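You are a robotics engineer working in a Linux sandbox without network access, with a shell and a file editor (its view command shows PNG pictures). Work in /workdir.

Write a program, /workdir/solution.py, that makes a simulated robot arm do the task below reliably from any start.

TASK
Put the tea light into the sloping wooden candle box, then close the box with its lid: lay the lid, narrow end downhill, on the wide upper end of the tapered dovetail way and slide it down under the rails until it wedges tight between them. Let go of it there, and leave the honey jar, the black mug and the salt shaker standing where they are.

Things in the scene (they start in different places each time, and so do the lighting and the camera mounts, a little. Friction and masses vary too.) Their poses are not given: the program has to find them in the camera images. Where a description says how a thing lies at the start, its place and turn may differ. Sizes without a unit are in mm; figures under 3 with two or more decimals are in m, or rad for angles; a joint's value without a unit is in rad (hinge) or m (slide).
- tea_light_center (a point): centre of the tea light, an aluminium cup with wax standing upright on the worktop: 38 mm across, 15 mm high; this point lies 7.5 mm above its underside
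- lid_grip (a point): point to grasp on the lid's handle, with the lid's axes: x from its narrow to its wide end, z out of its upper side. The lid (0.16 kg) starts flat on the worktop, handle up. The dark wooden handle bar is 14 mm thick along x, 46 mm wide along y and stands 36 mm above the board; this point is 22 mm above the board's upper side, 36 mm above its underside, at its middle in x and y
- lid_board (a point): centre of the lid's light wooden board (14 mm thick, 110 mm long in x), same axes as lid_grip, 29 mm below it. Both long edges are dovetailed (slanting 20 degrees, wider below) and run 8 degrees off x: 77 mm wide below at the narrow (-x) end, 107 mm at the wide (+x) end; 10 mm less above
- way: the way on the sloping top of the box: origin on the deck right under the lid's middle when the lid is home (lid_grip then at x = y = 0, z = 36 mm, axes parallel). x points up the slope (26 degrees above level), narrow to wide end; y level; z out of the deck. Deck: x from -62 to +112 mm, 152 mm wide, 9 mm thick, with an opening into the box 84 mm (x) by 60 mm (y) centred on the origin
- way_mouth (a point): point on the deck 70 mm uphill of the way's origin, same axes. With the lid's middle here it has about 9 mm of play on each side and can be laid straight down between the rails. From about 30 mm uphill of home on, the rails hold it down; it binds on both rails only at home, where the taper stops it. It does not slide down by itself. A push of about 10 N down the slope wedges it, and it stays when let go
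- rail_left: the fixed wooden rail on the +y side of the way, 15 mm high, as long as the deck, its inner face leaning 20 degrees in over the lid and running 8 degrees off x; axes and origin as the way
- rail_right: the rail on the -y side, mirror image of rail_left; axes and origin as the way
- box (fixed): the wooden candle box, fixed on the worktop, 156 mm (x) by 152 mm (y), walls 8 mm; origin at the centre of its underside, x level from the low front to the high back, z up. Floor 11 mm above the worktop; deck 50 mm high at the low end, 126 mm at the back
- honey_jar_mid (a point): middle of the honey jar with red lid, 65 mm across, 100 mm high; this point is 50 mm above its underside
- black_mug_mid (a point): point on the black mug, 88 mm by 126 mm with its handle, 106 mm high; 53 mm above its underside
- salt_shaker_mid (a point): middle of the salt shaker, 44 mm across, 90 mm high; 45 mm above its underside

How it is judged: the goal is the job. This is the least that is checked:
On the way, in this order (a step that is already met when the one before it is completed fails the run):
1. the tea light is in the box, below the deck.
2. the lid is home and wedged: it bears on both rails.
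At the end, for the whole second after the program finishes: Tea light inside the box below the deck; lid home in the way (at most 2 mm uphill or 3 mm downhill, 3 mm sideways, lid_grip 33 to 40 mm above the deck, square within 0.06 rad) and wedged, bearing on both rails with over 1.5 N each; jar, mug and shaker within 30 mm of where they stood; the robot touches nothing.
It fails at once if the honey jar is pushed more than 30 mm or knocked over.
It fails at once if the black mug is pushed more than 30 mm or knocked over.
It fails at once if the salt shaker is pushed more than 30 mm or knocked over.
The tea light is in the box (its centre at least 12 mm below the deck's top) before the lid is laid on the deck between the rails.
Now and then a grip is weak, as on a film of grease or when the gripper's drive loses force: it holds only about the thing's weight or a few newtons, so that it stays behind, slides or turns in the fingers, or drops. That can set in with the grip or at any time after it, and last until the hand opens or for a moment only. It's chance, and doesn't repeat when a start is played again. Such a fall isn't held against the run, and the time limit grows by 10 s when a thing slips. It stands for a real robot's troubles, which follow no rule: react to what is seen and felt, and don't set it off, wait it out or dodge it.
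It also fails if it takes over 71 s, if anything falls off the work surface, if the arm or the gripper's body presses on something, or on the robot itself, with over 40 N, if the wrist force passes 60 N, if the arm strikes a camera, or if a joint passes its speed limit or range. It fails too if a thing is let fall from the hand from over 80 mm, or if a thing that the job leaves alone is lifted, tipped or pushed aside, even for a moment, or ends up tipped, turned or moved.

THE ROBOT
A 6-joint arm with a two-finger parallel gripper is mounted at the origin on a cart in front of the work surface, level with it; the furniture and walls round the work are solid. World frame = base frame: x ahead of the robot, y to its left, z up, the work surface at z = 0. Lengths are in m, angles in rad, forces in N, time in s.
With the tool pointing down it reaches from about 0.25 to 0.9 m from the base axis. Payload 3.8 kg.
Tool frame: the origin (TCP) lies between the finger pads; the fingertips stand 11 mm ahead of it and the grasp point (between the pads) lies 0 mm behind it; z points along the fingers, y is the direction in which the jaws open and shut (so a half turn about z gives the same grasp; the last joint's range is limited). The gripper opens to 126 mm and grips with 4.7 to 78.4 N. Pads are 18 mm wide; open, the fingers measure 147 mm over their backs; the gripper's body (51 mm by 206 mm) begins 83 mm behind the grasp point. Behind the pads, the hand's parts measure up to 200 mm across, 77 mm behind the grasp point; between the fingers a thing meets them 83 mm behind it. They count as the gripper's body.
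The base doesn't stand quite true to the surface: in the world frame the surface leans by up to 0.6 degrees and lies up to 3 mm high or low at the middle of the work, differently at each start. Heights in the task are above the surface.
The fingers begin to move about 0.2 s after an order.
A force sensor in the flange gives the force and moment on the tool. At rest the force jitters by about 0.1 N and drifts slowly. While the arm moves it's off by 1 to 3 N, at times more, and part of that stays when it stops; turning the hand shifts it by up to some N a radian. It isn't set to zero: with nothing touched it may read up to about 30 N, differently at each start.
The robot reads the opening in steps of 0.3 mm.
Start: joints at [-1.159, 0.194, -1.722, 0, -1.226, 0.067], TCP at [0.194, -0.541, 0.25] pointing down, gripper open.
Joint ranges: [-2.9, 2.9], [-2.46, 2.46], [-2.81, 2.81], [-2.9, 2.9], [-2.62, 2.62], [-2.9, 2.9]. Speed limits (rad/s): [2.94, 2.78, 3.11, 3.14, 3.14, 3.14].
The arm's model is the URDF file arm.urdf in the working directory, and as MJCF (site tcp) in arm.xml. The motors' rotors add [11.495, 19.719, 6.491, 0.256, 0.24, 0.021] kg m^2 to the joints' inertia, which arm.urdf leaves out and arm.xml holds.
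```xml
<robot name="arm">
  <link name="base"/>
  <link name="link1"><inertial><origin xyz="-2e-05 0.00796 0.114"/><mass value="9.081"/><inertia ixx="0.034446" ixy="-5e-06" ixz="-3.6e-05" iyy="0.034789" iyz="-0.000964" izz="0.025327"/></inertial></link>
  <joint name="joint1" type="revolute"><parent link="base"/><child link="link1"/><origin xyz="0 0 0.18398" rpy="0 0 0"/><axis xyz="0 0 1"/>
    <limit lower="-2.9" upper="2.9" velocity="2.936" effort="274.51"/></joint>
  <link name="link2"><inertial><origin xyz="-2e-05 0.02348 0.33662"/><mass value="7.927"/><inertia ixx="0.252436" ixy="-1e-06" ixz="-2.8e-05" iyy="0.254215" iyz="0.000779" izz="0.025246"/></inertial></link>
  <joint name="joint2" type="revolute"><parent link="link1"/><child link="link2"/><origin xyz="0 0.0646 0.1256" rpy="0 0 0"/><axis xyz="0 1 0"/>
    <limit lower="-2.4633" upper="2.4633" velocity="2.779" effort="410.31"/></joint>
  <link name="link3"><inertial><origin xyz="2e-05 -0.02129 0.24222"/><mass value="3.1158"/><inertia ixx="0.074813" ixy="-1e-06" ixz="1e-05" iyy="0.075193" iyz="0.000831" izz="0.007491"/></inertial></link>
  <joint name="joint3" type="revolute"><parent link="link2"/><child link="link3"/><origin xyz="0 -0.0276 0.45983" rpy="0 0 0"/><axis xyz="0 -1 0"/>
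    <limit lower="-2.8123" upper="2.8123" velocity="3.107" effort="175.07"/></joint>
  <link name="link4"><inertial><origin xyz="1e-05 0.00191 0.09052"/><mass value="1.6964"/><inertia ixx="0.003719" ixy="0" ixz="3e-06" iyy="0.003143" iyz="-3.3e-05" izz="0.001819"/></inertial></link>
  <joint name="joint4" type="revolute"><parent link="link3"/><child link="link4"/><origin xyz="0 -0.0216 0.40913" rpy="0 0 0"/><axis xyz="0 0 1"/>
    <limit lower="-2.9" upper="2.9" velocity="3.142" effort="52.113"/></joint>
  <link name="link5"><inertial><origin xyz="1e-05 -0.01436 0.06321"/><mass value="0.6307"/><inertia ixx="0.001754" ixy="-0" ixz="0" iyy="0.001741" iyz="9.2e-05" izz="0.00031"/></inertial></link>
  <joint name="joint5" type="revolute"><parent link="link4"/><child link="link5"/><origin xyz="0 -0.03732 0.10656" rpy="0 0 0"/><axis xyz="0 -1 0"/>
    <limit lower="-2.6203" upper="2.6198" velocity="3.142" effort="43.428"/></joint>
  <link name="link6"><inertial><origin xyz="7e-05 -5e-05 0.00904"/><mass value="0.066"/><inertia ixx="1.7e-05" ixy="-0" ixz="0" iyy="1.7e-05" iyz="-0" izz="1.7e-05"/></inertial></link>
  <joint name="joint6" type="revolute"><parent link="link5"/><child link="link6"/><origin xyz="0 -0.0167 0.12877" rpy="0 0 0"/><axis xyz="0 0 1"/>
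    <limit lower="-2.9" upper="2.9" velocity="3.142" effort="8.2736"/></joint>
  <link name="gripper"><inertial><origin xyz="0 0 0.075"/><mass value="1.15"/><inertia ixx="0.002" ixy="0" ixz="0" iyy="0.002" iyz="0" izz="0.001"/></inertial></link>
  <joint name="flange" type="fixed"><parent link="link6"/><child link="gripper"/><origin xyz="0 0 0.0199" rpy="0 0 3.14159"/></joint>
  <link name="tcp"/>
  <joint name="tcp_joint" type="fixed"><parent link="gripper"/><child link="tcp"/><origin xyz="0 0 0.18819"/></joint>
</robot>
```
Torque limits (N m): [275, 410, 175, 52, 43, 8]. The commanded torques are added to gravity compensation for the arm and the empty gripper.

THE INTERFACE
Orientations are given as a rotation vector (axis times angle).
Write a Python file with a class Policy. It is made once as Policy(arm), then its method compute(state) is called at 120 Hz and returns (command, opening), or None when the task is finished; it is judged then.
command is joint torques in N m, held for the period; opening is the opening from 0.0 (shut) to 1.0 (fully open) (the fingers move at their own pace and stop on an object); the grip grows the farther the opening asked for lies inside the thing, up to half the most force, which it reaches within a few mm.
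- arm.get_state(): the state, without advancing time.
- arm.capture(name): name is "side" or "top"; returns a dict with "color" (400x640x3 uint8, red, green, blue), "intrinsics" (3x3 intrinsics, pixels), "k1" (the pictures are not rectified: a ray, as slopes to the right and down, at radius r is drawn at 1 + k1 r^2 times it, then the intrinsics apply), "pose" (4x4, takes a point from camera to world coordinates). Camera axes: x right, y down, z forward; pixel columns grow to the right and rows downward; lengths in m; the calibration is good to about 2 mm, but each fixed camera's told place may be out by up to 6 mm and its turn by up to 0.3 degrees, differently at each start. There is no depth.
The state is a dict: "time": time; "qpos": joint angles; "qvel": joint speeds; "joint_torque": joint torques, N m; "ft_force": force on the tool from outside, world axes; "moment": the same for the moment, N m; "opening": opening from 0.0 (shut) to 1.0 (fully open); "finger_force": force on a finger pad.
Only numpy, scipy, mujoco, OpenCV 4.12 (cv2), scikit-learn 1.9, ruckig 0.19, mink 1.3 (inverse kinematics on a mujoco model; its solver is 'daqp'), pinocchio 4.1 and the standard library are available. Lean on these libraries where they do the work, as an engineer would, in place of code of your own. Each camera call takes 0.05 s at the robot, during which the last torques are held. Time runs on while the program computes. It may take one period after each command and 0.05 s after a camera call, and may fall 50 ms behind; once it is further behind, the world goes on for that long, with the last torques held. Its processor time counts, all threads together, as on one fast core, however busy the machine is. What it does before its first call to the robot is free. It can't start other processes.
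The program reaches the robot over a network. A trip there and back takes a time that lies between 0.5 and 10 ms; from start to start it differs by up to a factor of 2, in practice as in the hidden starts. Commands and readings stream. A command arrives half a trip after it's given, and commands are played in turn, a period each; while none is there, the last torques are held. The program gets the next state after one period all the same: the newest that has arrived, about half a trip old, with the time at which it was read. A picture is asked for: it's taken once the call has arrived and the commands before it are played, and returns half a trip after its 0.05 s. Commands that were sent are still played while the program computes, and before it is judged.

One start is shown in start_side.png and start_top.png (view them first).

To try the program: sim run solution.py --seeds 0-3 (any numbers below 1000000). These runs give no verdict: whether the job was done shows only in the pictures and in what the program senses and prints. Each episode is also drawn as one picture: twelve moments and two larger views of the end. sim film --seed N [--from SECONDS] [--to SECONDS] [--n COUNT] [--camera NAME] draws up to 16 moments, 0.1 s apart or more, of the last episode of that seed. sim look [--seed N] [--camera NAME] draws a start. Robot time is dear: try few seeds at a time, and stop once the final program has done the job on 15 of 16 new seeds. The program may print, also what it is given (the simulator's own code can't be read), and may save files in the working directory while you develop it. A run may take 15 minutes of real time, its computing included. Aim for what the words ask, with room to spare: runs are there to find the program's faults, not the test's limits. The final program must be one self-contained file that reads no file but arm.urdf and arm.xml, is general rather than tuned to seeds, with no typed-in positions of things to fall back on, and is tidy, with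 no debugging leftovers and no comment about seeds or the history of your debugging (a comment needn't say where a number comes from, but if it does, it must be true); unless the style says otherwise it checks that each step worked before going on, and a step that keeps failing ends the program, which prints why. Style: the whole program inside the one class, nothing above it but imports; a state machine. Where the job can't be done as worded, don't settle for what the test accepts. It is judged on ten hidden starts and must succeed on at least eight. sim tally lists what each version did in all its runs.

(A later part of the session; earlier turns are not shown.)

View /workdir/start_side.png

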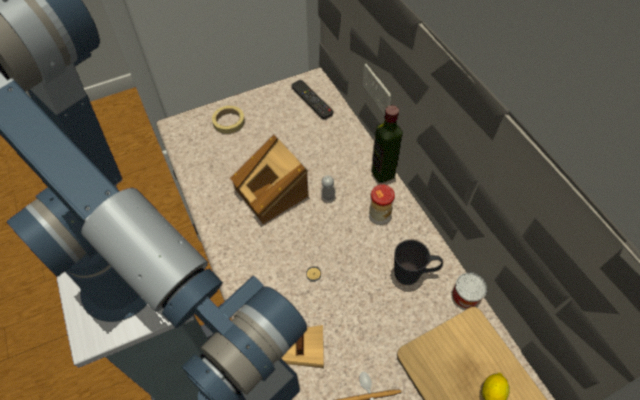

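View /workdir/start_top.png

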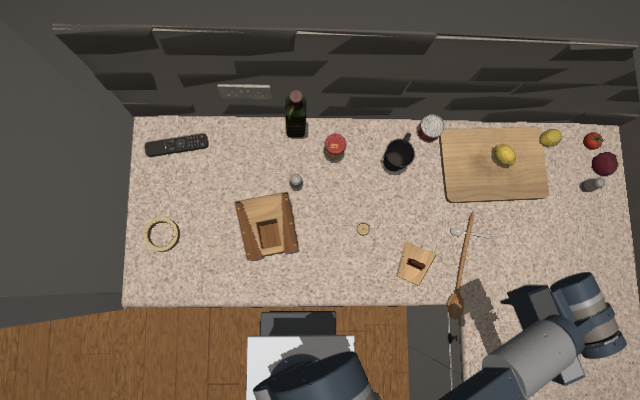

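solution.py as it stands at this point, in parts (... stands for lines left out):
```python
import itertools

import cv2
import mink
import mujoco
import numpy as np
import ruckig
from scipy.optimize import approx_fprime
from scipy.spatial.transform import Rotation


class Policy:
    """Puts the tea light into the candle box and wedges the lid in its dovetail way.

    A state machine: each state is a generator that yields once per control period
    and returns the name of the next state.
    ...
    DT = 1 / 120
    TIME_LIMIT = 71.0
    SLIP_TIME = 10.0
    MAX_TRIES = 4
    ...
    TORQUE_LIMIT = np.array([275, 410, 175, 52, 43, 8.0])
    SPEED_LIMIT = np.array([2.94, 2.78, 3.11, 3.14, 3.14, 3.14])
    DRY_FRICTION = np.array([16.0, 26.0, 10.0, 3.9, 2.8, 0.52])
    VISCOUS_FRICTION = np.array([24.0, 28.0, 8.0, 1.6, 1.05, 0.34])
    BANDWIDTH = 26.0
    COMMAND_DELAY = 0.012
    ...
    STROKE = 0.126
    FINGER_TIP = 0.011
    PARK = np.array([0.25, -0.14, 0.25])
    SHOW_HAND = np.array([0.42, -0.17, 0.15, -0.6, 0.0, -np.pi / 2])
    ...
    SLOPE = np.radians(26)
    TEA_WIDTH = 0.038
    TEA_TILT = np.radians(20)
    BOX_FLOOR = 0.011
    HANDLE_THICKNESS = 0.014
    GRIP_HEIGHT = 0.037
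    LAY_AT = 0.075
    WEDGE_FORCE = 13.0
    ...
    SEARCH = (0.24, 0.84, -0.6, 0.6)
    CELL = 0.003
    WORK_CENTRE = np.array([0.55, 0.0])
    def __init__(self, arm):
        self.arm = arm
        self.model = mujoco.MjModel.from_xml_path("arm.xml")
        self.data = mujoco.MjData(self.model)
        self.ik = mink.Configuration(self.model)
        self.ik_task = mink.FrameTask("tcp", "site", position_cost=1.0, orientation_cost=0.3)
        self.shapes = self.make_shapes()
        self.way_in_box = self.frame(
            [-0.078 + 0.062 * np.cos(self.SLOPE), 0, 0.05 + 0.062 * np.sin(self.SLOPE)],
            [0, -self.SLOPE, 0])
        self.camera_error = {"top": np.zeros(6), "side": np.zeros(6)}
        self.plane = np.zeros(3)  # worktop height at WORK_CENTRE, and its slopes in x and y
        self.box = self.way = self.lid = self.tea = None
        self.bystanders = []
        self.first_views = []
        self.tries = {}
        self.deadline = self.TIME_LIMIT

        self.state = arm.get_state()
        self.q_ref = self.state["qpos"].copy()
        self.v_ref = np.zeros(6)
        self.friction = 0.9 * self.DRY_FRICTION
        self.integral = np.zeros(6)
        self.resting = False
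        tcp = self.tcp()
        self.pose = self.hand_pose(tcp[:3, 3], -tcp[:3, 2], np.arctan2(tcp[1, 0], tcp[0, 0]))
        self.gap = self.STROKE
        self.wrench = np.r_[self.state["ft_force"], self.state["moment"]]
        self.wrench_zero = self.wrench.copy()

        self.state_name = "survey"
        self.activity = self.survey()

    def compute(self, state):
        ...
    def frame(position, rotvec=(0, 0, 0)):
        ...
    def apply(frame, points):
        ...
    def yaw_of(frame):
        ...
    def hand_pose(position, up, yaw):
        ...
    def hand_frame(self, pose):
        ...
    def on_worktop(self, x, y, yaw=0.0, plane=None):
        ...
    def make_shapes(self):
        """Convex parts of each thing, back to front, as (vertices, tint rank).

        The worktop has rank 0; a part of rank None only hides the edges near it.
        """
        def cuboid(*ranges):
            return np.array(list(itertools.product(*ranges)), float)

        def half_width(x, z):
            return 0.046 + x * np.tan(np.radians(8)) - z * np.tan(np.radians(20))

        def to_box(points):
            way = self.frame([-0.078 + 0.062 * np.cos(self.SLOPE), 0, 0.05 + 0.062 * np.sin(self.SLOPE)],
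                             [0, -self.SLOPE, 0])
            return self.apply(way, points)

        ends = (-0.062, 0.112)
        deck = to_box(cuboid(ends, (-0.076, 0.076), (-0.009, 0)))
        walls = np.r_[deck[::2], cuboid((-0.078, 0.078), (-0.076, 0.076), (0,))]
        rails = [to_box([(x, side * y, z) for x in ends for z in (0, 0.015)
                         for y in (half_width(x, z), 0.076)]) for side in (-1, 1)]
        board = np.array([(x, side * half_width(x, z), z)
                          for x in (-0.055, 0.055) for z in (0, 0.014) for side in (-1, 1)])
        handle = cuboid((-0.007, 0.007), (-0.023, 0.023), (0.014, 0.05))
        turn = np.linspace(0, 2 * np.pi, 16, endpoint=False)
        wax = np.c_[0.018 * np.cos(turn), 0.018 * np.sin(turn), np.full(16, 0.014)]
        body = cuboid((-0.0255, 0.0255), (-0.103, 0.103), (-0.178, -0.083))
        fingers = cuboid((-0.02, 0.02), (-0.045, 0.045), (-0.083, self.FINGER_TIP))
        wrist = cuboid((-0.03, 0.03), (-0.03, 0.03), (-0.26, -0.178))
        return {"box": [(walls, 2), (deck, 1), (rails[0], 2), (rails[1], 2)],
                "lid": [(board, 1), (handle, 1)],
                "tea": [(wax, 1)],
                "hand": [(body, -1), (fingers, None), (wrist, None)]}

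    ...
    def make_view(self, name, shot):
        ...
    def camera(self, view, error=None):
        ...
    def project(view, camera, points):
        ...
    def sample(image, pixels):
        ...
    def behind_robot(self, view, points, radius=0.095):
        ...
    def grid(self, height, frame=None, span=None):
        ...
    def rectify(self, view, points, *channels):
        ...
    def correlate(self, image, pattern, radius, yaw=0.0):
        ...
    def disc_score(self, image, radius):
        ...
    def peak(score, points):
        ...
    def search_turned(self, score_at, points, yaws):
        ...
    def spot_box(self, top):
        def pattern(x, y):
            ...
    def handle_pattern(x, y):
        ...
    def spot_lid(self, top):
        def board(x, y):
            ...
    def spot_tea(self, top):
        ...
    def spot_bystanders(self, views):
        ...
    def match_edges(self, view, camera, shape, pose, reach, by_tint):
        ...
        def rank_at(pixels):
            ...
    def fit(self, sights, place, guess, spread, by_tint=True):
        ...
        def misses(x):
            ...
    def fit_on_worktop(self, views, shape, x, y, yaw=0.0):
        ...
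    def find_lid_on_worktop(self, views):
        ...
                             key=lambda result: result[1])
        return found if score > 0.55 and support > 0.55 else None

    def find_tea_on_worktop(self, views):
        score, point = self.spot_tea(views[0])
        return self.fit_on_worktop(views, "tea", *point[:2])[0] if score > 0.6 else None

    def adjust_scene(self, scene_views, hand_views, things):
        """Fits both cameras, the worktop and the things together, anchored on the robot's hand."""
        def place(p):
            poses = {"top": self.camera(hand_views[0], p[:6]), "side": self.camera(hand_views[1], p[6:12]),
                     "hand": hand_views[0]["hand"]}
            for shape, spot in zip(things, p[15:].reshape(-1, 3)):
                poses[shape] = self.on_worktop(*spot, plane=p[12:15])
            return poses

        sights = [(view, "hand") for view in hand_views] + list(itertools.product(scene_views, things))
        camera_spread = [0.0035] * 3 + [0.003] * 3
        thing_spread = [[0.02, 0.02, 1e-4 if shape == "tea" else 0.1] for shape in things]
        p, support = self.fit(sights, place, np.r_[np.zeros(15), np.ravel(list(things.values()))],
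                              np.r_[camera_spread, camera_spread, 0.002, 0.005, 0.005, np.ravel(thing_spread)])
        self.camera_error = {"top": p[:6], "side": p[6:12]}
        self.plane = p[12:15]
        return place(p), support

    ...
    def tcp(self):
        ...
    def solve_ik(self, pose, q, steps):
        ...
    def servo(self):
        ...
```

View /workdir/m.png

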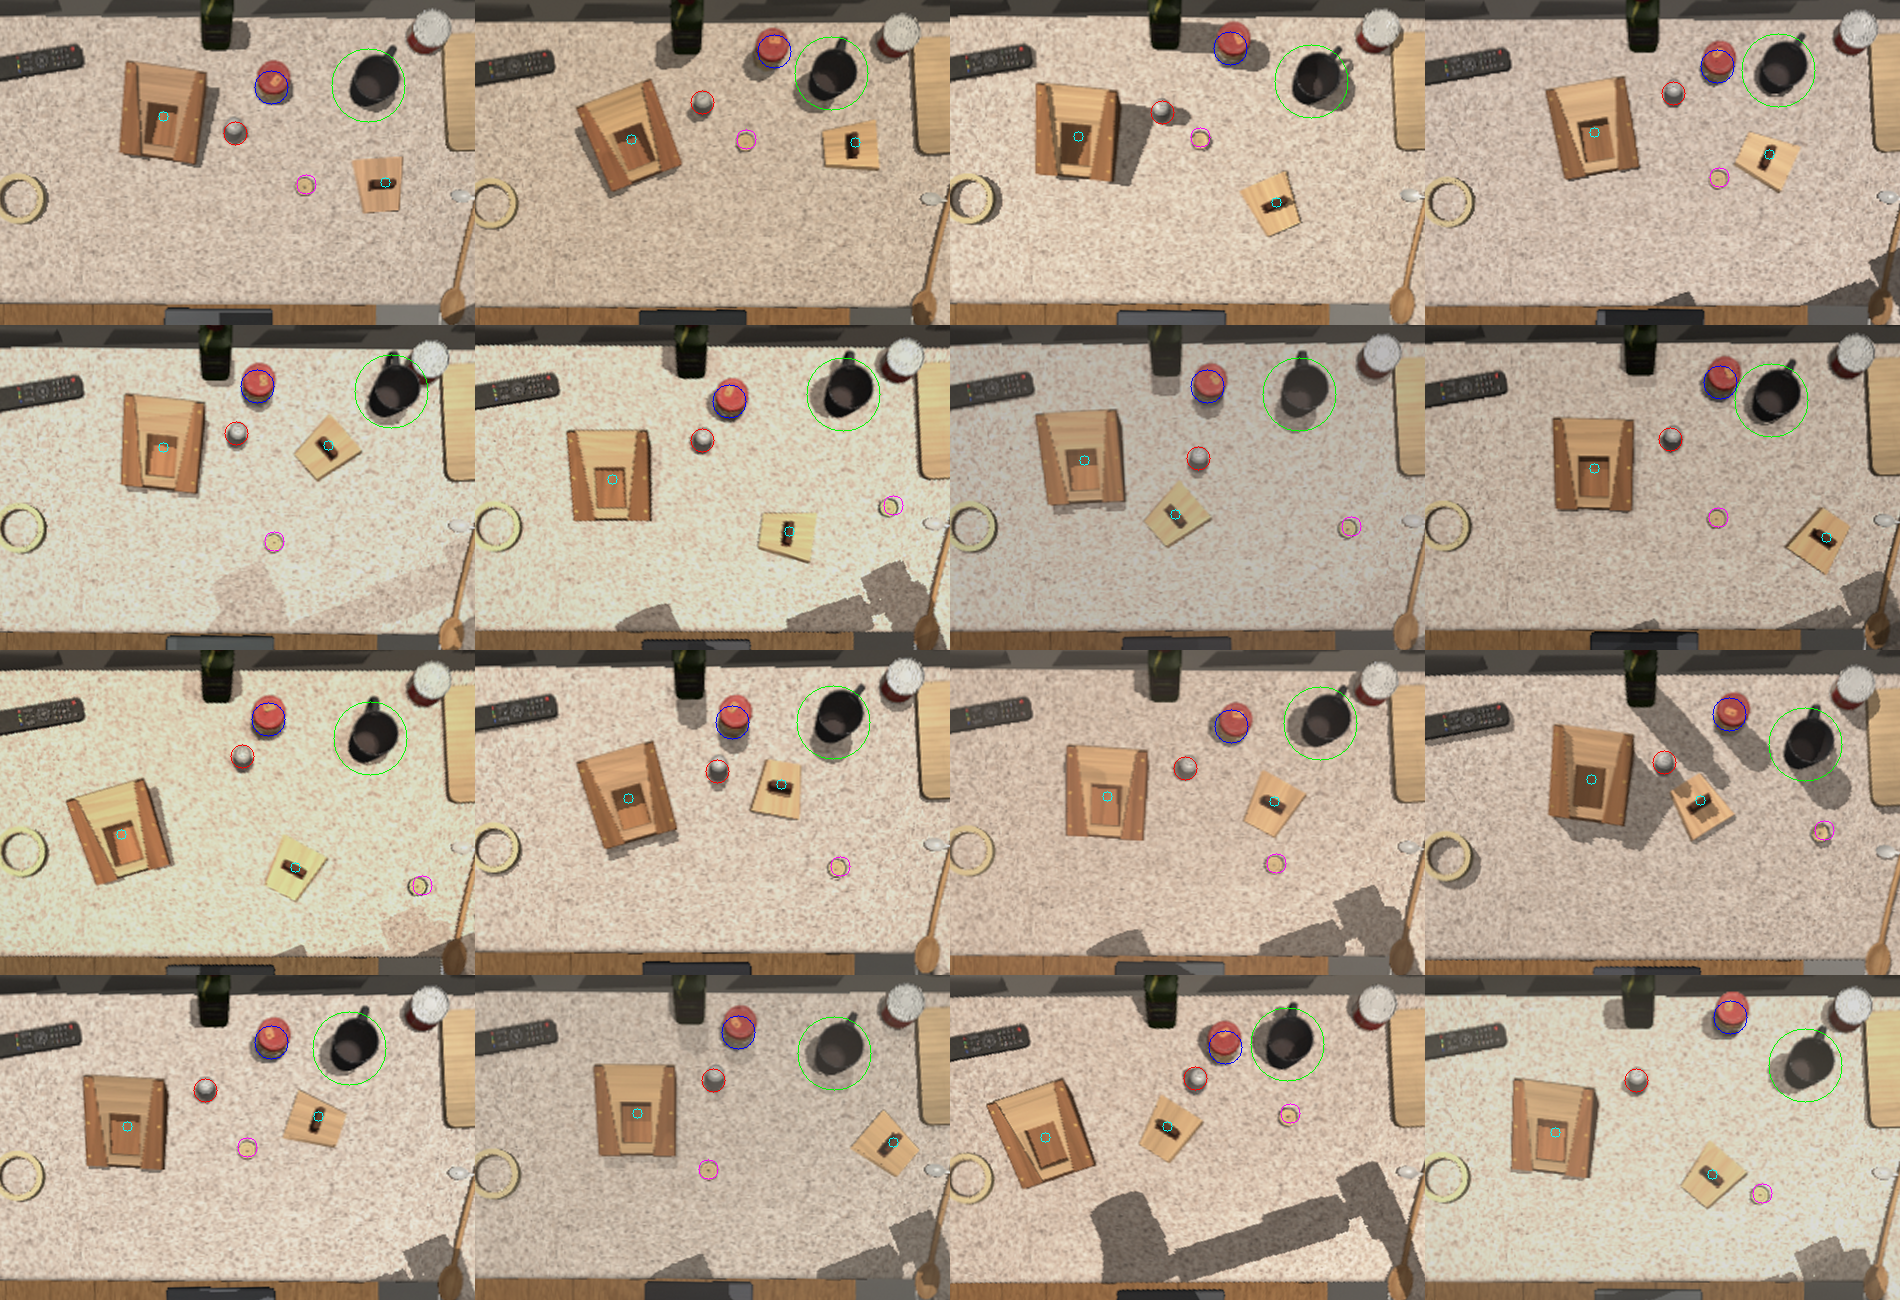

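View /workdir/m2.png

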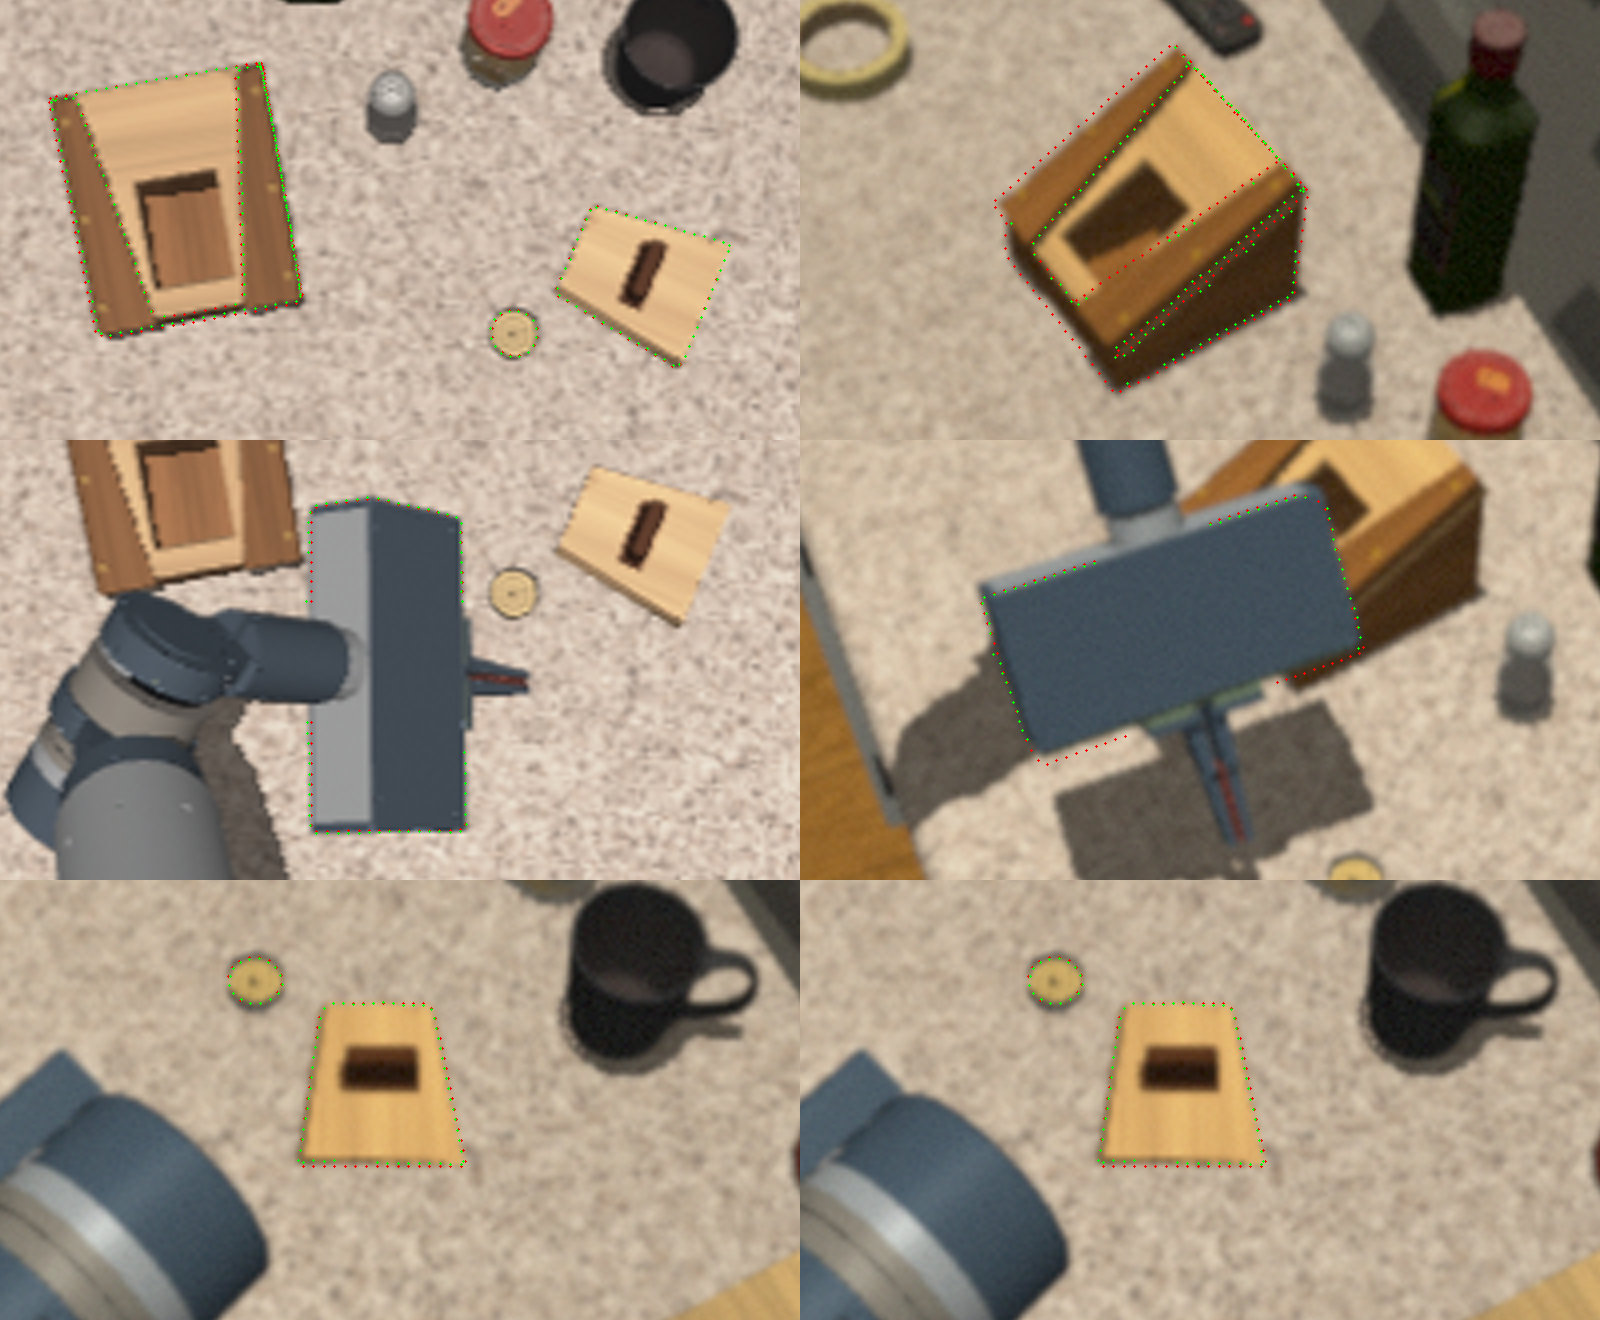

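```bash
cd /workdir; cat > states.txt <<'E'
    def survey(self):
        """Finds everything, then shows the hand to both cameras to correct their poses."""
        views = yield from self.look()
        top = views[:1]
        score, point, yaw = self.spot_box(top[0])
        things = {"box": self.fit_on_worktop(top, "box", *point[:2], yaw)[0] if score > 0.6 else None,
                  "lid": self.find_lid_on_worktop(top), "tea": self.find_tea_on_worktop(top)}
        missing = [name for name, spot in things.items() if spot is None]
        if missing:
            yield from self.park()
            return self.retry("survey", f"cannot see the {' and '.join(missing)}")

        self.gap = 0.0
        yield from self.move(self.SHOW_HAND)
        hand_views = yield from self.look()
        poses, support = self.adjust_scene(views, hand_views, things)
        if min(support.values()) < 0.45:
            yield from self.park()
            return self.retry("survey", f"the {min(support, key=support.get)} does not match its model")
        self.box, self.lid, self.tea = poses["box"], poses["lid"], poses["tea"]
        self.way = self.box @ self.way_in_box
        self.bystanders = self.spot_bystanders(views)
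        self.first_views = views
        return "pick_tea"

    def pick_tea(self):
        spot, up = self.tea[:3, 3], self.tea[:3, 2]
        yaw = self.clearest_yaw(spot)

        def above(height):
            return self.hand_pose(spot + (self.FINGER_TIP + height) * up, up, yaw)

        self.gap = self.TEA_WIDTH + 0.024
        yield from self.move(above(self.CARRY_HEIGHT))
        height = yield from self.set_down(above, 0.03)
        if height is None or height > 0.008:
            yield from self.rise()
            return self.retry("find_tea", "the fingers did not reach the worktop beside the tea light")
        yield from self.move(above(height + 0.0015))
        if not (yield from self.grip(self.TEA_WIDTH)):
            yield from self.let_go(self.TEA_WIDTH + 0.024)
            yield from self.rise()
            return self.retry("find_tea", "the fingers did not close on the tea light")
        if not (yield from self.move(above(self.CARRY_HEIGHT), 0.25, self.dropped)):
            return self.slipped("find_tea", "tea light")
        return "place_tea"

    def place_tea(self):
        """Takes the tea light down to the box's floor, the hand leaning to clear the deck."""
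        shaft = self.way @ self.frame(0, [0, self.SLOPE - self.TEA_TILT, 0])
        mouth, axis = shaft[:3, 3], shaft[:3, 2]
        yaw = min(self.jaw_yaws(shaft), key=lambda option: abs(option - self.pose[5]))
        # Leaning, the hand meets the floor with its lower fingertip or with the cup's rim.
        floor = (self.apply(self.box, [0, 0, self.BOX_FLOOR])[2] + self.FINGER_TIP * np.cos(self.TEA_TILT)
                 + (self.TEA_WIDTH / 2 + 0.005) * np.sin(self.TEA_TILT))
        depth = (mouth[2] - floor) / axis[2]

        def above(height):
            return self.hand_pose(mouth + (height - depth) * axis, axis, yaw)

        arrival = self.hand_pose(mouth + (self.pose[2] - mouth[2]) / axis[2] * axis, [0, 0, 1], yaw)
        if not (yield from self.carry(arrival, self.TEA_WIDTH / 2)):
            return self.slipped("find_tea", "tea light")
        height = yield from self.set_down(above, depth + 0.04, self.dropped)
        if self.dropped():
            yield from self.move(above(depth + 0.05), 0.15)
            return self.slipped("find_tea", "tea light")
        if height is None or height > 0.02:
            yield from self.move(above(depth + 0.05), 0.15)
            return self.retry("return_tea", "the tea light did not reach the floor of the box")
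        yield from self.move(above(height + 0.002))
        yield from self.let_go(self.TEA_WIDTH + 0.009)
        yield from self.move(above(depth + 0.05), 0.15)
        return "find_tea"

    def return_tea(self):
        """Puts the tea light back where it stood, to start afresh."""
        spot, up = self.tea[:3, 3], self.tea[:3, 2]
        yaw = self.clearest_yaw(spot)

        def above(height):
            return self.hand_pose(spot + (self.FINGER_TIP + height) * up, up, yaw)

        yield from self.rise()
        if (yield from self.carry(above(self.CARRY_HEIGHT), self.TEA_WIDTH / 2)):
            yield from self.set_down(above, 0.03)
        yield from self.let_go(self.TEA_WIDTH + 0.024)
        yield from self.park()
        return "survey"

    def find_tea(self):
        """Looks whether the tea light is in the box and, if it is not, where it is."""
        yield from self.park()
        views = yield from self.look()
        if self.tea_in_box(views):
            return "pick_lid"
        spot = self.find_tea_on_worktop(views)
        if spot is None:
            return self.retry("find_tea", "cannot see the tea light")
        self.tea = self.on_worktop(*spot)
        return "pick_tea"

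    def pick_lid(self):
        turn = self.yaw_of(self.way) - self.yaw_of(self.lid)
        yaw, self.lid_yaw = min(
            ((start, end) for start in self.jaw_yaws(self.lid) for end in self.jaw_yaws(self.way)
             if np.cos(end - start - turn) > 0),
            key=lambda pair: abs(pair[0] - self.pose[5]) + 2 * abs(pair[1] - pair[0]))

        def above(height):
            return self.hand_pose(self.apply(self.lid, [0, 0, self.GRIP_HEIGHT + height]), self.lid[:3, 2], yaw)

        clear = max(0.05, self.CARRY_HEIGHT - self.lid[2, 3])
        self.gap = self.HANDLE_THICKNESS + 0.03
        yield from self.move(above(clear))
        yield from self.move(above(0.035))
        yield from self.tare()
        if not (yield from self.move(above(0), 0.06, lambda: self.pressed(8))):
            yield from self.move(above(clear), 0.2)
            return self.retry("find_lid", "the hand met something on its way to the lid's handle")
        if not (yield from self.grip(self.HANDLE_THICKNESS)):
            yield from self.let_go(self.HANDLE_THICKNESS + 0.03)
            yield from self.move(above(clear), 0.2)
            return self.retry("find_lid", "the fingers did not close on the lid's handle")
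        if self.between_rails(self.lid):
            self.lid_yaw = yaw
            return "slide_lid"
        if not (yield from self.move(above(clear), 0.2, self.dropped)):
            return self.slipped("find_lid", "lid")
        return "lay_lid"

    def lay_lid(self):
        def above(height):
            return self.way_pose([self.LAY_AT, 0, self.GRIP_HEIGHT + height])

        if not (yield from self.carry(above(0.055), 0.07)):
            return self.slipped("find_lid", "lid")
        height = yield from self.set_down(above, 0.028, self.dropped)
        if self.dropped():
            return self.slipped("find_lid", "lid")
        if height is None or height > 0.005:
            yield from self.leave_lid()
            return self.retry("find_lid", "the lid did not come to lie flat on the deck")
        return "slide_lid"

    def slide_lid(self):
        """Slides the lid down the way, pressing it lightly on the deck and yielding to the rails."""
        yield from self.push_downhill(8.0, holding=True)
        if self.dropped():
            yield from self.leave_lid()
            return self.slipped("find_lid", "lid")
        return "wedge_lid"

    def wedge_lid(self):
        """Pushes the lid tight with one finger, which leaves it free to square up between the rails."""
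        yield from self.let_go(self.HANDLE_THICKNESS + 0.008)
        yield from self.tare()
        tight = yield from self.push_downhill(self.WEDGE_FORCE, holding=False)
        play = (self.opening() - self.HANDLE_THICKNESS) / 2
        yield from self.move(self.pose + np.r_[(play + 0.002) * self.way[:3, 0], 0, 0, 0], 0.04)
        yield from self.leave_lid()
        self.wedged = tight
        return "find_lid" if tight else self.retry("find_lid", "the lid did not wedge")

    def find_lid(self):
        """Looks whether the lid is home and, if it is not, where it is."""
        yield from self.park()
        views = yield from self.look()
        wedged, self.wedged = self.wedged, False
        spot = None if wedged else self.find_lid_on_worktop(views)
        lid = self.find_lid_on_box(views) if spot is None else self.on_worktop(*spot)
        if lid is None:
            self.wedged = wedged
            return self.retry("find_lid", "cannot see the lid lying handle up")
        self.lid = lid
        if not wedged:
            return "pick_lid"
        if self.between_rails(lid) and abs(self.in_way(lid[:3, 3])[0]) < 0.005:
            print("Done: the tea light is in the box and the lid is wedged home.")
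            return "done"
        return self.retry("pick_lid", "the lid stuck short of home")

    def retry(self, state_name, why):
        self.tries[why] = self.tries.get(why, 0) + 1
        if self.tries[why] >= self.MAX_TRIES:
            print(f"Giving up after {self.MAX_TRIES} tries: {why}.")
            return "failed"
        print(f"{self.state['time']:.1f} s: {why}; trying again.")
        return state_name

    def slipped(self, state_name, thing):
        self.deadline += self.SLIP_TIME
        return self.retry(state_name, f"the {thing} slipped from the fingers")

    # ------------------------------------------------------------------ skills

    def wait(self, seconds):
        for _ in range(round(seconds / self.DT)):
            yield

    def look(self):
        """Takes both pictures with the arm at rest, where joint friction holds it while we compute."""
        yield from self.wait(0.15)
        self.resting = True
        yield from self.wait(0.04)
        views = [self.make_view(name, self.arm.capture(name)) for name in ("top", "side")]
        return views

    def move(self, goal, speed=0.45, stop=None, bend=0.0):
        """Moves the hand to goal on a line (or a bent one); returns False if stop() cut it short."""
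        self.resting = False
        start = self.pose

        def path(s):
            return start + s * (goal - start) + 4 * s * (1 - s) * bend

        poses = [path(s) for s in np.linspace(0, 1, 9)]
        joints = list(itertools.accumulate(poses[1:], lambda q, pose: self.solve_ik(pose, q, 3), initial=self.q_ref))
        length = 8 * np.linalg.norm(np.diff(poses, axis=0)[:, :3], axis=1).max() + 1e-5
        sweep = 8 * (abs(np.diff(joints, axis=0)) / self.SPEED_LIMIT).max() + 1e-5
        acceleration = min(1.3 / length, 1.6 / sweep)

        timer, now, then = ruckig.Ruckig(1, self.DT), ruckig.InputParameter(1), ruckig.OutputParameter(1)
        now.target_position = [1.0]
        now.max_velocity = [min(speed / length, 0.6 / sweep)]
        now.max_acceleration, now.max_jerk = [acceleration], [10 * acceleration]
        arrived, result = True, ruckig.Result.Working
        while result == ruckig.Result.Working:
            if arrived and stop is not None and stop():
                arrived = False
                now.control_interface = ruckig.ControlInterface.Velocity
                now.max_acceleration, now.max_jerk = [1.5 * acceleration], [60 * acceleration]
            result = timer.update(now, then)
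            then.pass_to_input(now)
            self.pose = path(then.new_position[0])
            yield
        return arrived

    def carry(self, goal, radius):
        """Takes a thing to goal, swerving towards the base so as not to pass over the bystanders."""
        s = np.linspace(0, 1, 25)[:, None]
        line = self.pose[:2] + s * (goal[:2] - self.pose[:2])
        inwards = -line[12] / np.linalg.norm(line[12])

        def cost(swerve):
            path = line + 4 * s * (1 - s) * swerve * inwards
            return 0.05 * swerve + sum(
                np.maximum(size + radius + 0.04 - np.linalg.norm(path - [x, y], axis=1), 0).mean()
                for x, y, size, _ in self.bystanders)

        swerve = min(np.linspace(0, np.clip(np.linalg.norm(line[12]) - 0.38, 0, 0.14), 8), key=cost)
        return (yield from self.move(goal, 0.3, self.dropped, np.r_[swerve * inwards, 0, 0, 0, 0]))

    def rise(self):
        self.resting = False
        up = -self.hand_frame(self.pose)[:3, 2]
        if self.pose[2] < self.CARRY_HEIGHT:
            yield from self.move(self.pose + np.r_[(self.CARRY_HEIGHT - self.pose[2]) / up[2] * up, 0, 0, 0], 0.3)

    def park(self):
        """Takes the arm out of the cameras' sight of the work."""
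        yield from self.rise()
        yield from self.move(np.r_[self.PARK, 0, 0, np.clip(self.pose[5], -2.6, 1.6)])

    def set_down(self, above, hover, stop=lambda: False):
        """Goes down along above(height) until it touches; returns the height of the touch, or None."""
        if not (yield from self.move(above(hover), 0.3, stop)):
            return None
        yield from self.tare()
        base, up = above(0)[:3], above(1)[:3] - above(0)[:3]
        for height, speed, force in ((0.007, 0.06, 6.0), (-0.009, 0.012, 3.5)):
            if not (yield from self.move(above(height), speed, lambda: stop() or self.force() @ up > force)):
                return (self.tcp()[:3, 3] - base) @ up
        return None

    def push_downhill(self, target, holding):
        """Moves down the way until the lid resists with the target force; returns whether it did."""
        axes = self.way[:3, :3]
        start = self.in_way(self.pose[:3])
        at, velocity, turn, steady = start.copy(), np.zeros(3), 0.0, 0.0
        for _ in range(round(7 / self.DT)):
            force = self.force() @ axes
            twist = (self.wrench - self.wrench_zero)[3:] @ axes[:, 2]
            steady = steady + self.DT if force[0] > 0.92 * target else 0.0
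            if steady > 0.2:
                return True
            if at[0] < -0.02 or np.linalg.norm(force) > 35 or (holding and self.dropped()):
                return False
            speed = np.interp(at[0], [0.006, 0.022], [0.012, 0.045])
            wish = np.array([-speed * np.clip(1.5 * (1 - force[0] / target), -1, 1),
                             self.dead_band(force[1], 0.7) / 500,
                             self.dead_band(force[2] - 2.5 * holding, 0.7) / 1500])
            velocity += 0.3 * (np.clip(wish, [-0.05, -0.015, -0.006], [0.02, 0.015, 0.006]) - velocity)
            at += velocity * self.DT
            at[2] = np.clip(at[2], start[2] - 0.003, start[2] + 0.002)
            turn = np.clip(turn + self.DT * np.clip(self.dead_band(twist, 0.04), -0.15, 0.15), -0.12, 0.12)
            self.pose = self.way_pose(at, turn)
            yield
        return False

    def leave_lid(self):
        yield from self.let_go(self.HANDLE_THICKNESS + 0.02)
        yield from self.move(self.pose + np.r_[0.05 * self.way[:3, 2], 0, 0, 0], 0.2)

    def grip(self, width):
        """Closes the fingers; returns whether they hold something of this width."""
        self.gap, self.held_width = width - 0.01, width
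        yield from self.wait(0.3)
        for _ in range(10):
            before = self.opening()
            yield from self.wait(0.1)
            if abs(self.opening() - before) < 0.0004:
                break
        return abs(self.opening() - width) < 0.003

    def let_go(self, gap):
        self.gap = gap
        for _ in range(10):
            yield from self.wait(0.1)
            if self.opening() > gap - 0.0015:
                break

    def tare(self):
        yield from self.wait(0.15)
        readings = []
        for _ in range(12):
            readings.append(self.wrench.copy())
            yield
        self.wrench_zero = np.mean(readings, axis=0)

    def opening(self):
        return self.state["opening"] * self.STROKE

    def dropped(self):
        return self.opening() < self.held_width - 0.005

    def force(self):
        return (self.wrench - self.wrench_zero)[:3]

    def pressed(self, limit):
        return np.linalg.norm(self.force()) > limit

    @staticmethod
    def dead_band(value, width):
        return value - np.clip(value, -width, width)

    # ------------------------------------------------------------------ grasp planning

    def jaw_yaws(self, frame):
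        """Hand yaws within the last joint's range that put the jaws along the frame's x axis."""
        azimuth = np.arctan2(frame[1, 3], frame[0, 3])
        yaws = self.yaw_of(frame) + np.pi * np.arange(-2.5, 3)
        return yaws[abs(yaws - azimuth) < 2.65]

    def clearest_yaw(self, spot):
        """Hand yaw at which the fingers and the hand's body keep clear of the things round spot."""
        turn = np.linspace(0, 2 * np.pi, 24)
        ring = np.c_[np.cos(turn), np.sin(turn)]
        s = np.linspace(0, 1, 14)[:, None]

        def outline(frame, vertices):
            points = self.apply(frame, vertices)
            return np.concatenate([a + s * (b - a) for a, b in itertools.combinations(points, 2)])

        points = np.concatenate(
            [np.c_[[x, y] + radius * ring, np.full(len(ring), height)] for x, y, radius, height in self.bystanders]
            + [outline(frame, vertices) for frame, shape in ((self.box, "box"), (self.lid, "lid"))
               for vertices, _ in self.shapes[shape]]) - spot

        def merit(yaw):
            local = abs(points @ self.frame(0, [0, 0, yaw])[:3, :3])
            fingers = np.linalg.norm(np.maximum(local[:, :2] - [0.012, 0.042], 0), axis=1)
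            beside = np.linalg.norm(np.maximum(local[:, :2] - [0.0255, 0.103], 0), axis=1)
            body = np.hypot(beside, np.maximum(0.085 - points[:, 2], 0))
            return min(fingers.min(), body.min(), 0.03) - 0.002 * abs(yaw - self.pose[5])

        return max(np.arctan2(spot[1], spot[0]) + np.radians(np.arange(-140, 141, 5)), key=merit)

    def way_pose(self, point, turn=0.0):
        return self.hand_pose(self.apply(self.way, point), self.way[:3, 2], self.lid_yaw + turn)

    def in_way(self, point):
        return (point - self.way[:3, 3]) @ self.way[:3, :3]

    def between_rails(self, lid):
        _, y, z = self.in_way(lid[:3, 3])
        return abs(y) < 0.02 and abs(z) < 0.006 and lid[:3, 0] @ self.way[:3, 0] > 0.95

E
cat > vis2.txt <<'E'
    def tea_in_box(self, views):
        return self.find_tea_on_worktop(views[:1]) is None

    def find_lid_on_box(self, views):
        return self.way

E
python - <<'E'
s=open('solution.py').read()
s=s.replace('#STATES\n',open('states.txt').read())
s=s.replace('    def adjust_scene',open('vis2.txt').read()+'    def adjust_scene')
s=s.replace("    SHOW_HAND","    CARRY_HEIGHT = 0.16\n    SHOW_HAND",1)
s=s.replace("        self.first_views = []\n","        self.first_views = []\n        self.lid_yaw = 0.0\n        self.held_width = 0.0\n        self.wedged = False\n")
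s=s.replace("from scipy.spatial.transform import Rotation\n","")
s=s.replace("        self.shapes = self.make_shapes()\n","").replace("            [0, -self.SLOPE, 0])\n        self.camera_error","            [0, -self.SLOPE, 0])\n        self.shapes = self.make_shapes()\n        self.camera_error")
a=s.index("        def to_box"); b=s.index("        board = np.array")
s=s[:a]+'''        ends = (-0.062, 0.112)
        deck = self.apply(self.way_in_box, cuboid(ends, (-0.076, 0.076), (0,)))
        walls = np.r_[deck, cuboid((-0.078, 0.078), (-0.076, 0.076), (0,))]
        rails = [self.apply(self.way_in_box, [(x, side * y, z) for x in ends for z in (0, 0.015)
                                              for y in (half_width(x, z), 0.076)]) for side in (-1, 1)]
'''+s[b:]
s=s.replace("wrist = cuboid((-0.03, 0.03), (-0.03, 0.03), (-0.26, -0.178))","wrist = cuboid((-0.03, 0.03), (-0.11, 0.11), (-0.26, -0.17))")
open('solution.py','w').write(s)
E
python vt.py | tail -1
cat > armsim.py <<'E'
import numpy as np,mujoco,solution,time,sys
np.set_printoptions(precision=2,suppress=True,linewidth=200)
def run(scale,dq,ds):
    m=mujoco.MjModel.from_xml_path('arm.xml');m.opt.timestep=1/480;m.opt.gravity[:]=0;m.opt.integrator=3
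    P=solution.Policy
    m.dof_frictionloss[:]=P.DRY_FRICTION*scale;m.dof_damping[:]=P.VISCOUS_FRICTION*scale;m.dof_solimp[:,:2]=.9999;m.dof_solref[:,0]=.005
    d=mujoco.MjData(m);d.qpos[:]=[-1.159,.194,-1.722,0,-1.226,.067]
    def st(): return dict(time=d.time,qpos=d.qpos.copy(),qvel=d.qvel+np.random.randn(6)*1e-3,ft_force=np.zeros(3),moment=np.zeros(3),opening=1)
    class A: get_state=staticmethod(st)
    E=[]
    class T(P):
        def survey(s):
            for g,v in((s.SHOW_HAND,.45),([.5,-.1,.17,0,0,.5],.45),([.5,-.1,.04,0,0,.5],.3),([.5,-.1,.02,0,0,.5],.012),([.5,-.1,.17,0,0,.5],.3),([.55,.15,.2,0,-.45,-1.57],.3),([.5,.15,.17,0,-.45,-1.57],.03)):
                mx=0;mv=0;t0=d.time
                for _ in s.move(np.array(g),v):
                    yield; mx=max(mx,np.linalg.norm(s.tcp()[:3,3]-s.pose[:3]));mv=max(mv,(abs(d.qvel)/s.SPEED_LIMIT).max())
                yield from s.wait(.2); e=np.linalg.norm(s.tcp()[:3,3]-s.pose[:3]);vv=0
                for _ in s.wait(.4): yield; vv=max(vv,abs(d.qvel).max())
                E.append('%.1fs %.1f/%.2f v%.2f j%.3f'%(d.time-t0-.6,mx*1e3,e*1e3,mv,vv))
            return 'done'
    p=T(A);H=[st()]*20;Q=[np.zeros(6)]*dq;t=time.time();n=0
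    while True:
        r=p.compute(H[-1-ds]);n+=1
        if r is None:break
        Q+=[r[0]]*4
        for _ in range(4): d.qfrc_applied[:]=Q.pop(0);mujoco.mj_step(m,d);H.append(st())
    print(scale,dq,ds,' | '.join(E),p.friction/P.DRY_FRICTION,'%.1fms'%((time.time()-t)/n*1e3))
for sc in(.6,1,1.4):
  for dq,ds in((1,1),(4,2),(7,3)): run(sc,dq,ds)
E
python armsim.py
```

```text
1.0449745380000017 {'hand': np.float64(0.9620253164556962), 'box': np.float64(0.7717948717948718), 'lid': np.float64(0.963302752293578), 'tea': np.float64(1.0)} {'top': array([ 0.0002,  0.0005, -0.0018, -0.001 ,  0.0003, -0.0026]), 'side': array([-0.0015,  0.0022, -0.0053, -0.0008,  0.0004,  0.0014])} [-0.0034  0.0017  0.0011] {'box': array([0.5872, 0.1109, 0.174 ]), 'lid': array([ 0.5412, -0.2387,  4.2903]), 'tea': array([ 0.4959, -0.1388, -0.    ])} {'box': array([ 0.5857,  0.1108, -0.0032]), 'lid': array([ 0.5405, -0.2403, -0.0037]), 'tea': array([ 0.4952, -0.1414, -0.0036])}
0.6 1 1 1.8s 2.2/0.29 v0.61 j0.008 | 2.0s 0.4/0.20 v0.61 j0.008 | 0.8s 1.2/0.15 v0.20 j0.001 | 1.7s 0.3/0.18 v0.01 j0.000 | 0.8s 1.3/0.23 v0.20 j0.000 | 2.2s 0.7/0.18 v0.59 j0.007 | 2.0s 0.2/0.18 v0.02 j0.000 [0.48 0.58 0.61 0.59 0.6  0.61] 1.2ms
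0.6 4 2 1.8s 2.2/0.22 v0.61 j0.008 | 2.0s 0.5/0.18 v0.61 j0.008 | 0.8s 1.2/0.25 v0.20 j0.005 | 1.7s 0.4/0.12 v0.02 j0.000 | 0.8s 1.3/0.28 v0.20 j0.000 | 2.2s 0.8/0.17 v0.59 j0.008 | 2.0s 0.3/0.25 v0.03 j0.001 [0.47 0.58 0.61 0.58 0.6  0.61] 1.2ms
0.6 7 3 1.8s 2.4/0.17 v0.61 j0.008 | 2.0s 0.6/0.24 v0.62 j0.008 | 0.8s 1.5/0.33 v0.21 j0.002 | 1.7s 0.4/0.17 v0.02 j0.000 | 0.8s 1.3/0.32 v0.21 j0.000 | 2.2s 0.9/0.13 v0.59 j0.010 | 2.0s 0.7/0.33 v0.04 j0.000 [0.48 0.58 0.6  0.58 0.6  0.61] 1.1ms
1 1 1 1.8s 1.2/0.17 v0.61 j0.000 | 2.0s 0.4/0.11 v0.60 j0.000 | 0.8s 1.3/0.11 v0.20 j0.000 | 1.7s 0.3/0.13 v0.01 j0.000 | 0.8s 1.3/0.08 v0.20 j0.000 | 2.2s 0.8/0.33 v0.58 j0.001 | 2.0s 0.3/0.19 v0.02 j0.000 [1.05 1.05 1.05 1.05 1.05 1.05] 1.0ms
1 4 2 1.8s 1.2/0.07 v0.61 j0.000 | 2.0s 0.5/0.10 v0.61 j0.000 | 0.8s 1.2/0.21 v0.20 j0.000 | 1.7s 0.4/0.09 v0.01 j0.000 | 0.8s 1.3/0.09 v0.20 j0.000 | 2.2s 0.8/0.30 v0.59 j0.000 | 2.0s 0.5/0.26 v0.03 j0.000 [1.04 1.04 1.05 1.05 1.05 1.05] 1.2ms
1 7 3 1.8s 1.3/0.12 v0.61 j0.000 | 2.0s 0.4/0.12 v0.61 j0.000 | 0.8s 1.5/0.31 v0.21 j0.002 | 1.7s 0.4/0.15 v0.02 j0.000 | 0.8s 1.6/0.14 v0.20 j0.000 | 2.2s 0.7/0.21 v0.59 j0.000 | 2.0s 0.8/0.23 v0.04 j0.001 [1.03 1.04 1.04 1.05 1.05 1.05] 1.1ms
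1.4 1 1 1.8s 1.8/0.14 v0.61 j0.001 | 2.0s 0.5/0.21 v0.60 j0.000 | 0.8s 1.3/0.28 v0.20 j0.000 | 1.7s 0.4/0.25 v0.01 j0.000 | 0.8s 1.4/0.28 v0.20 j0.000 | 2.2s 0.9/0.45 v0.58 j0.000 | 2.0s 0.5/0.16 v0.04 j0.000 [1.62 1.52 1.5  1.52 1.5  1.49] 1.2ms
1.4 4 2 1.8s 1.8/0.11 v0.61 j0.000 | 2.0s 0.7/0.22 v0.60 j0.000 | 0.8s 1.3/0.27 v0.20 j0.000 | 1.7s 0.3/0.22 v0.01 j0.000 | 0.8s 1.4/0.28 v0.20 j0.000 | 2.2s 0.8/0.46 v0.58 j0.000 | 2.0s 0.5/0.20 v0.04 j0.000 [1.61 1.51 1.49 1.51 1.5  1.49] 1.1ms
1.4 7 3 1.8s 2.3/0.25 v0.61 j0.221 | 2.0s 0.9/0.22 v0.61 j0.239 | 0.8s 1.6/0.38 v0.20 j0.240 | 1.7s 0.5/0.24 v0.08 j0.239 | 0.8s 1.6/0.24 v0.20 j0.239 | 2.2s 1.0/0.25 v0.59 j0.239 | 2.0s 0.8/0.16 v0.08 j0.000 [1.59 1.5  1.49 1.51 1.5  1.49] 1.1ms
```

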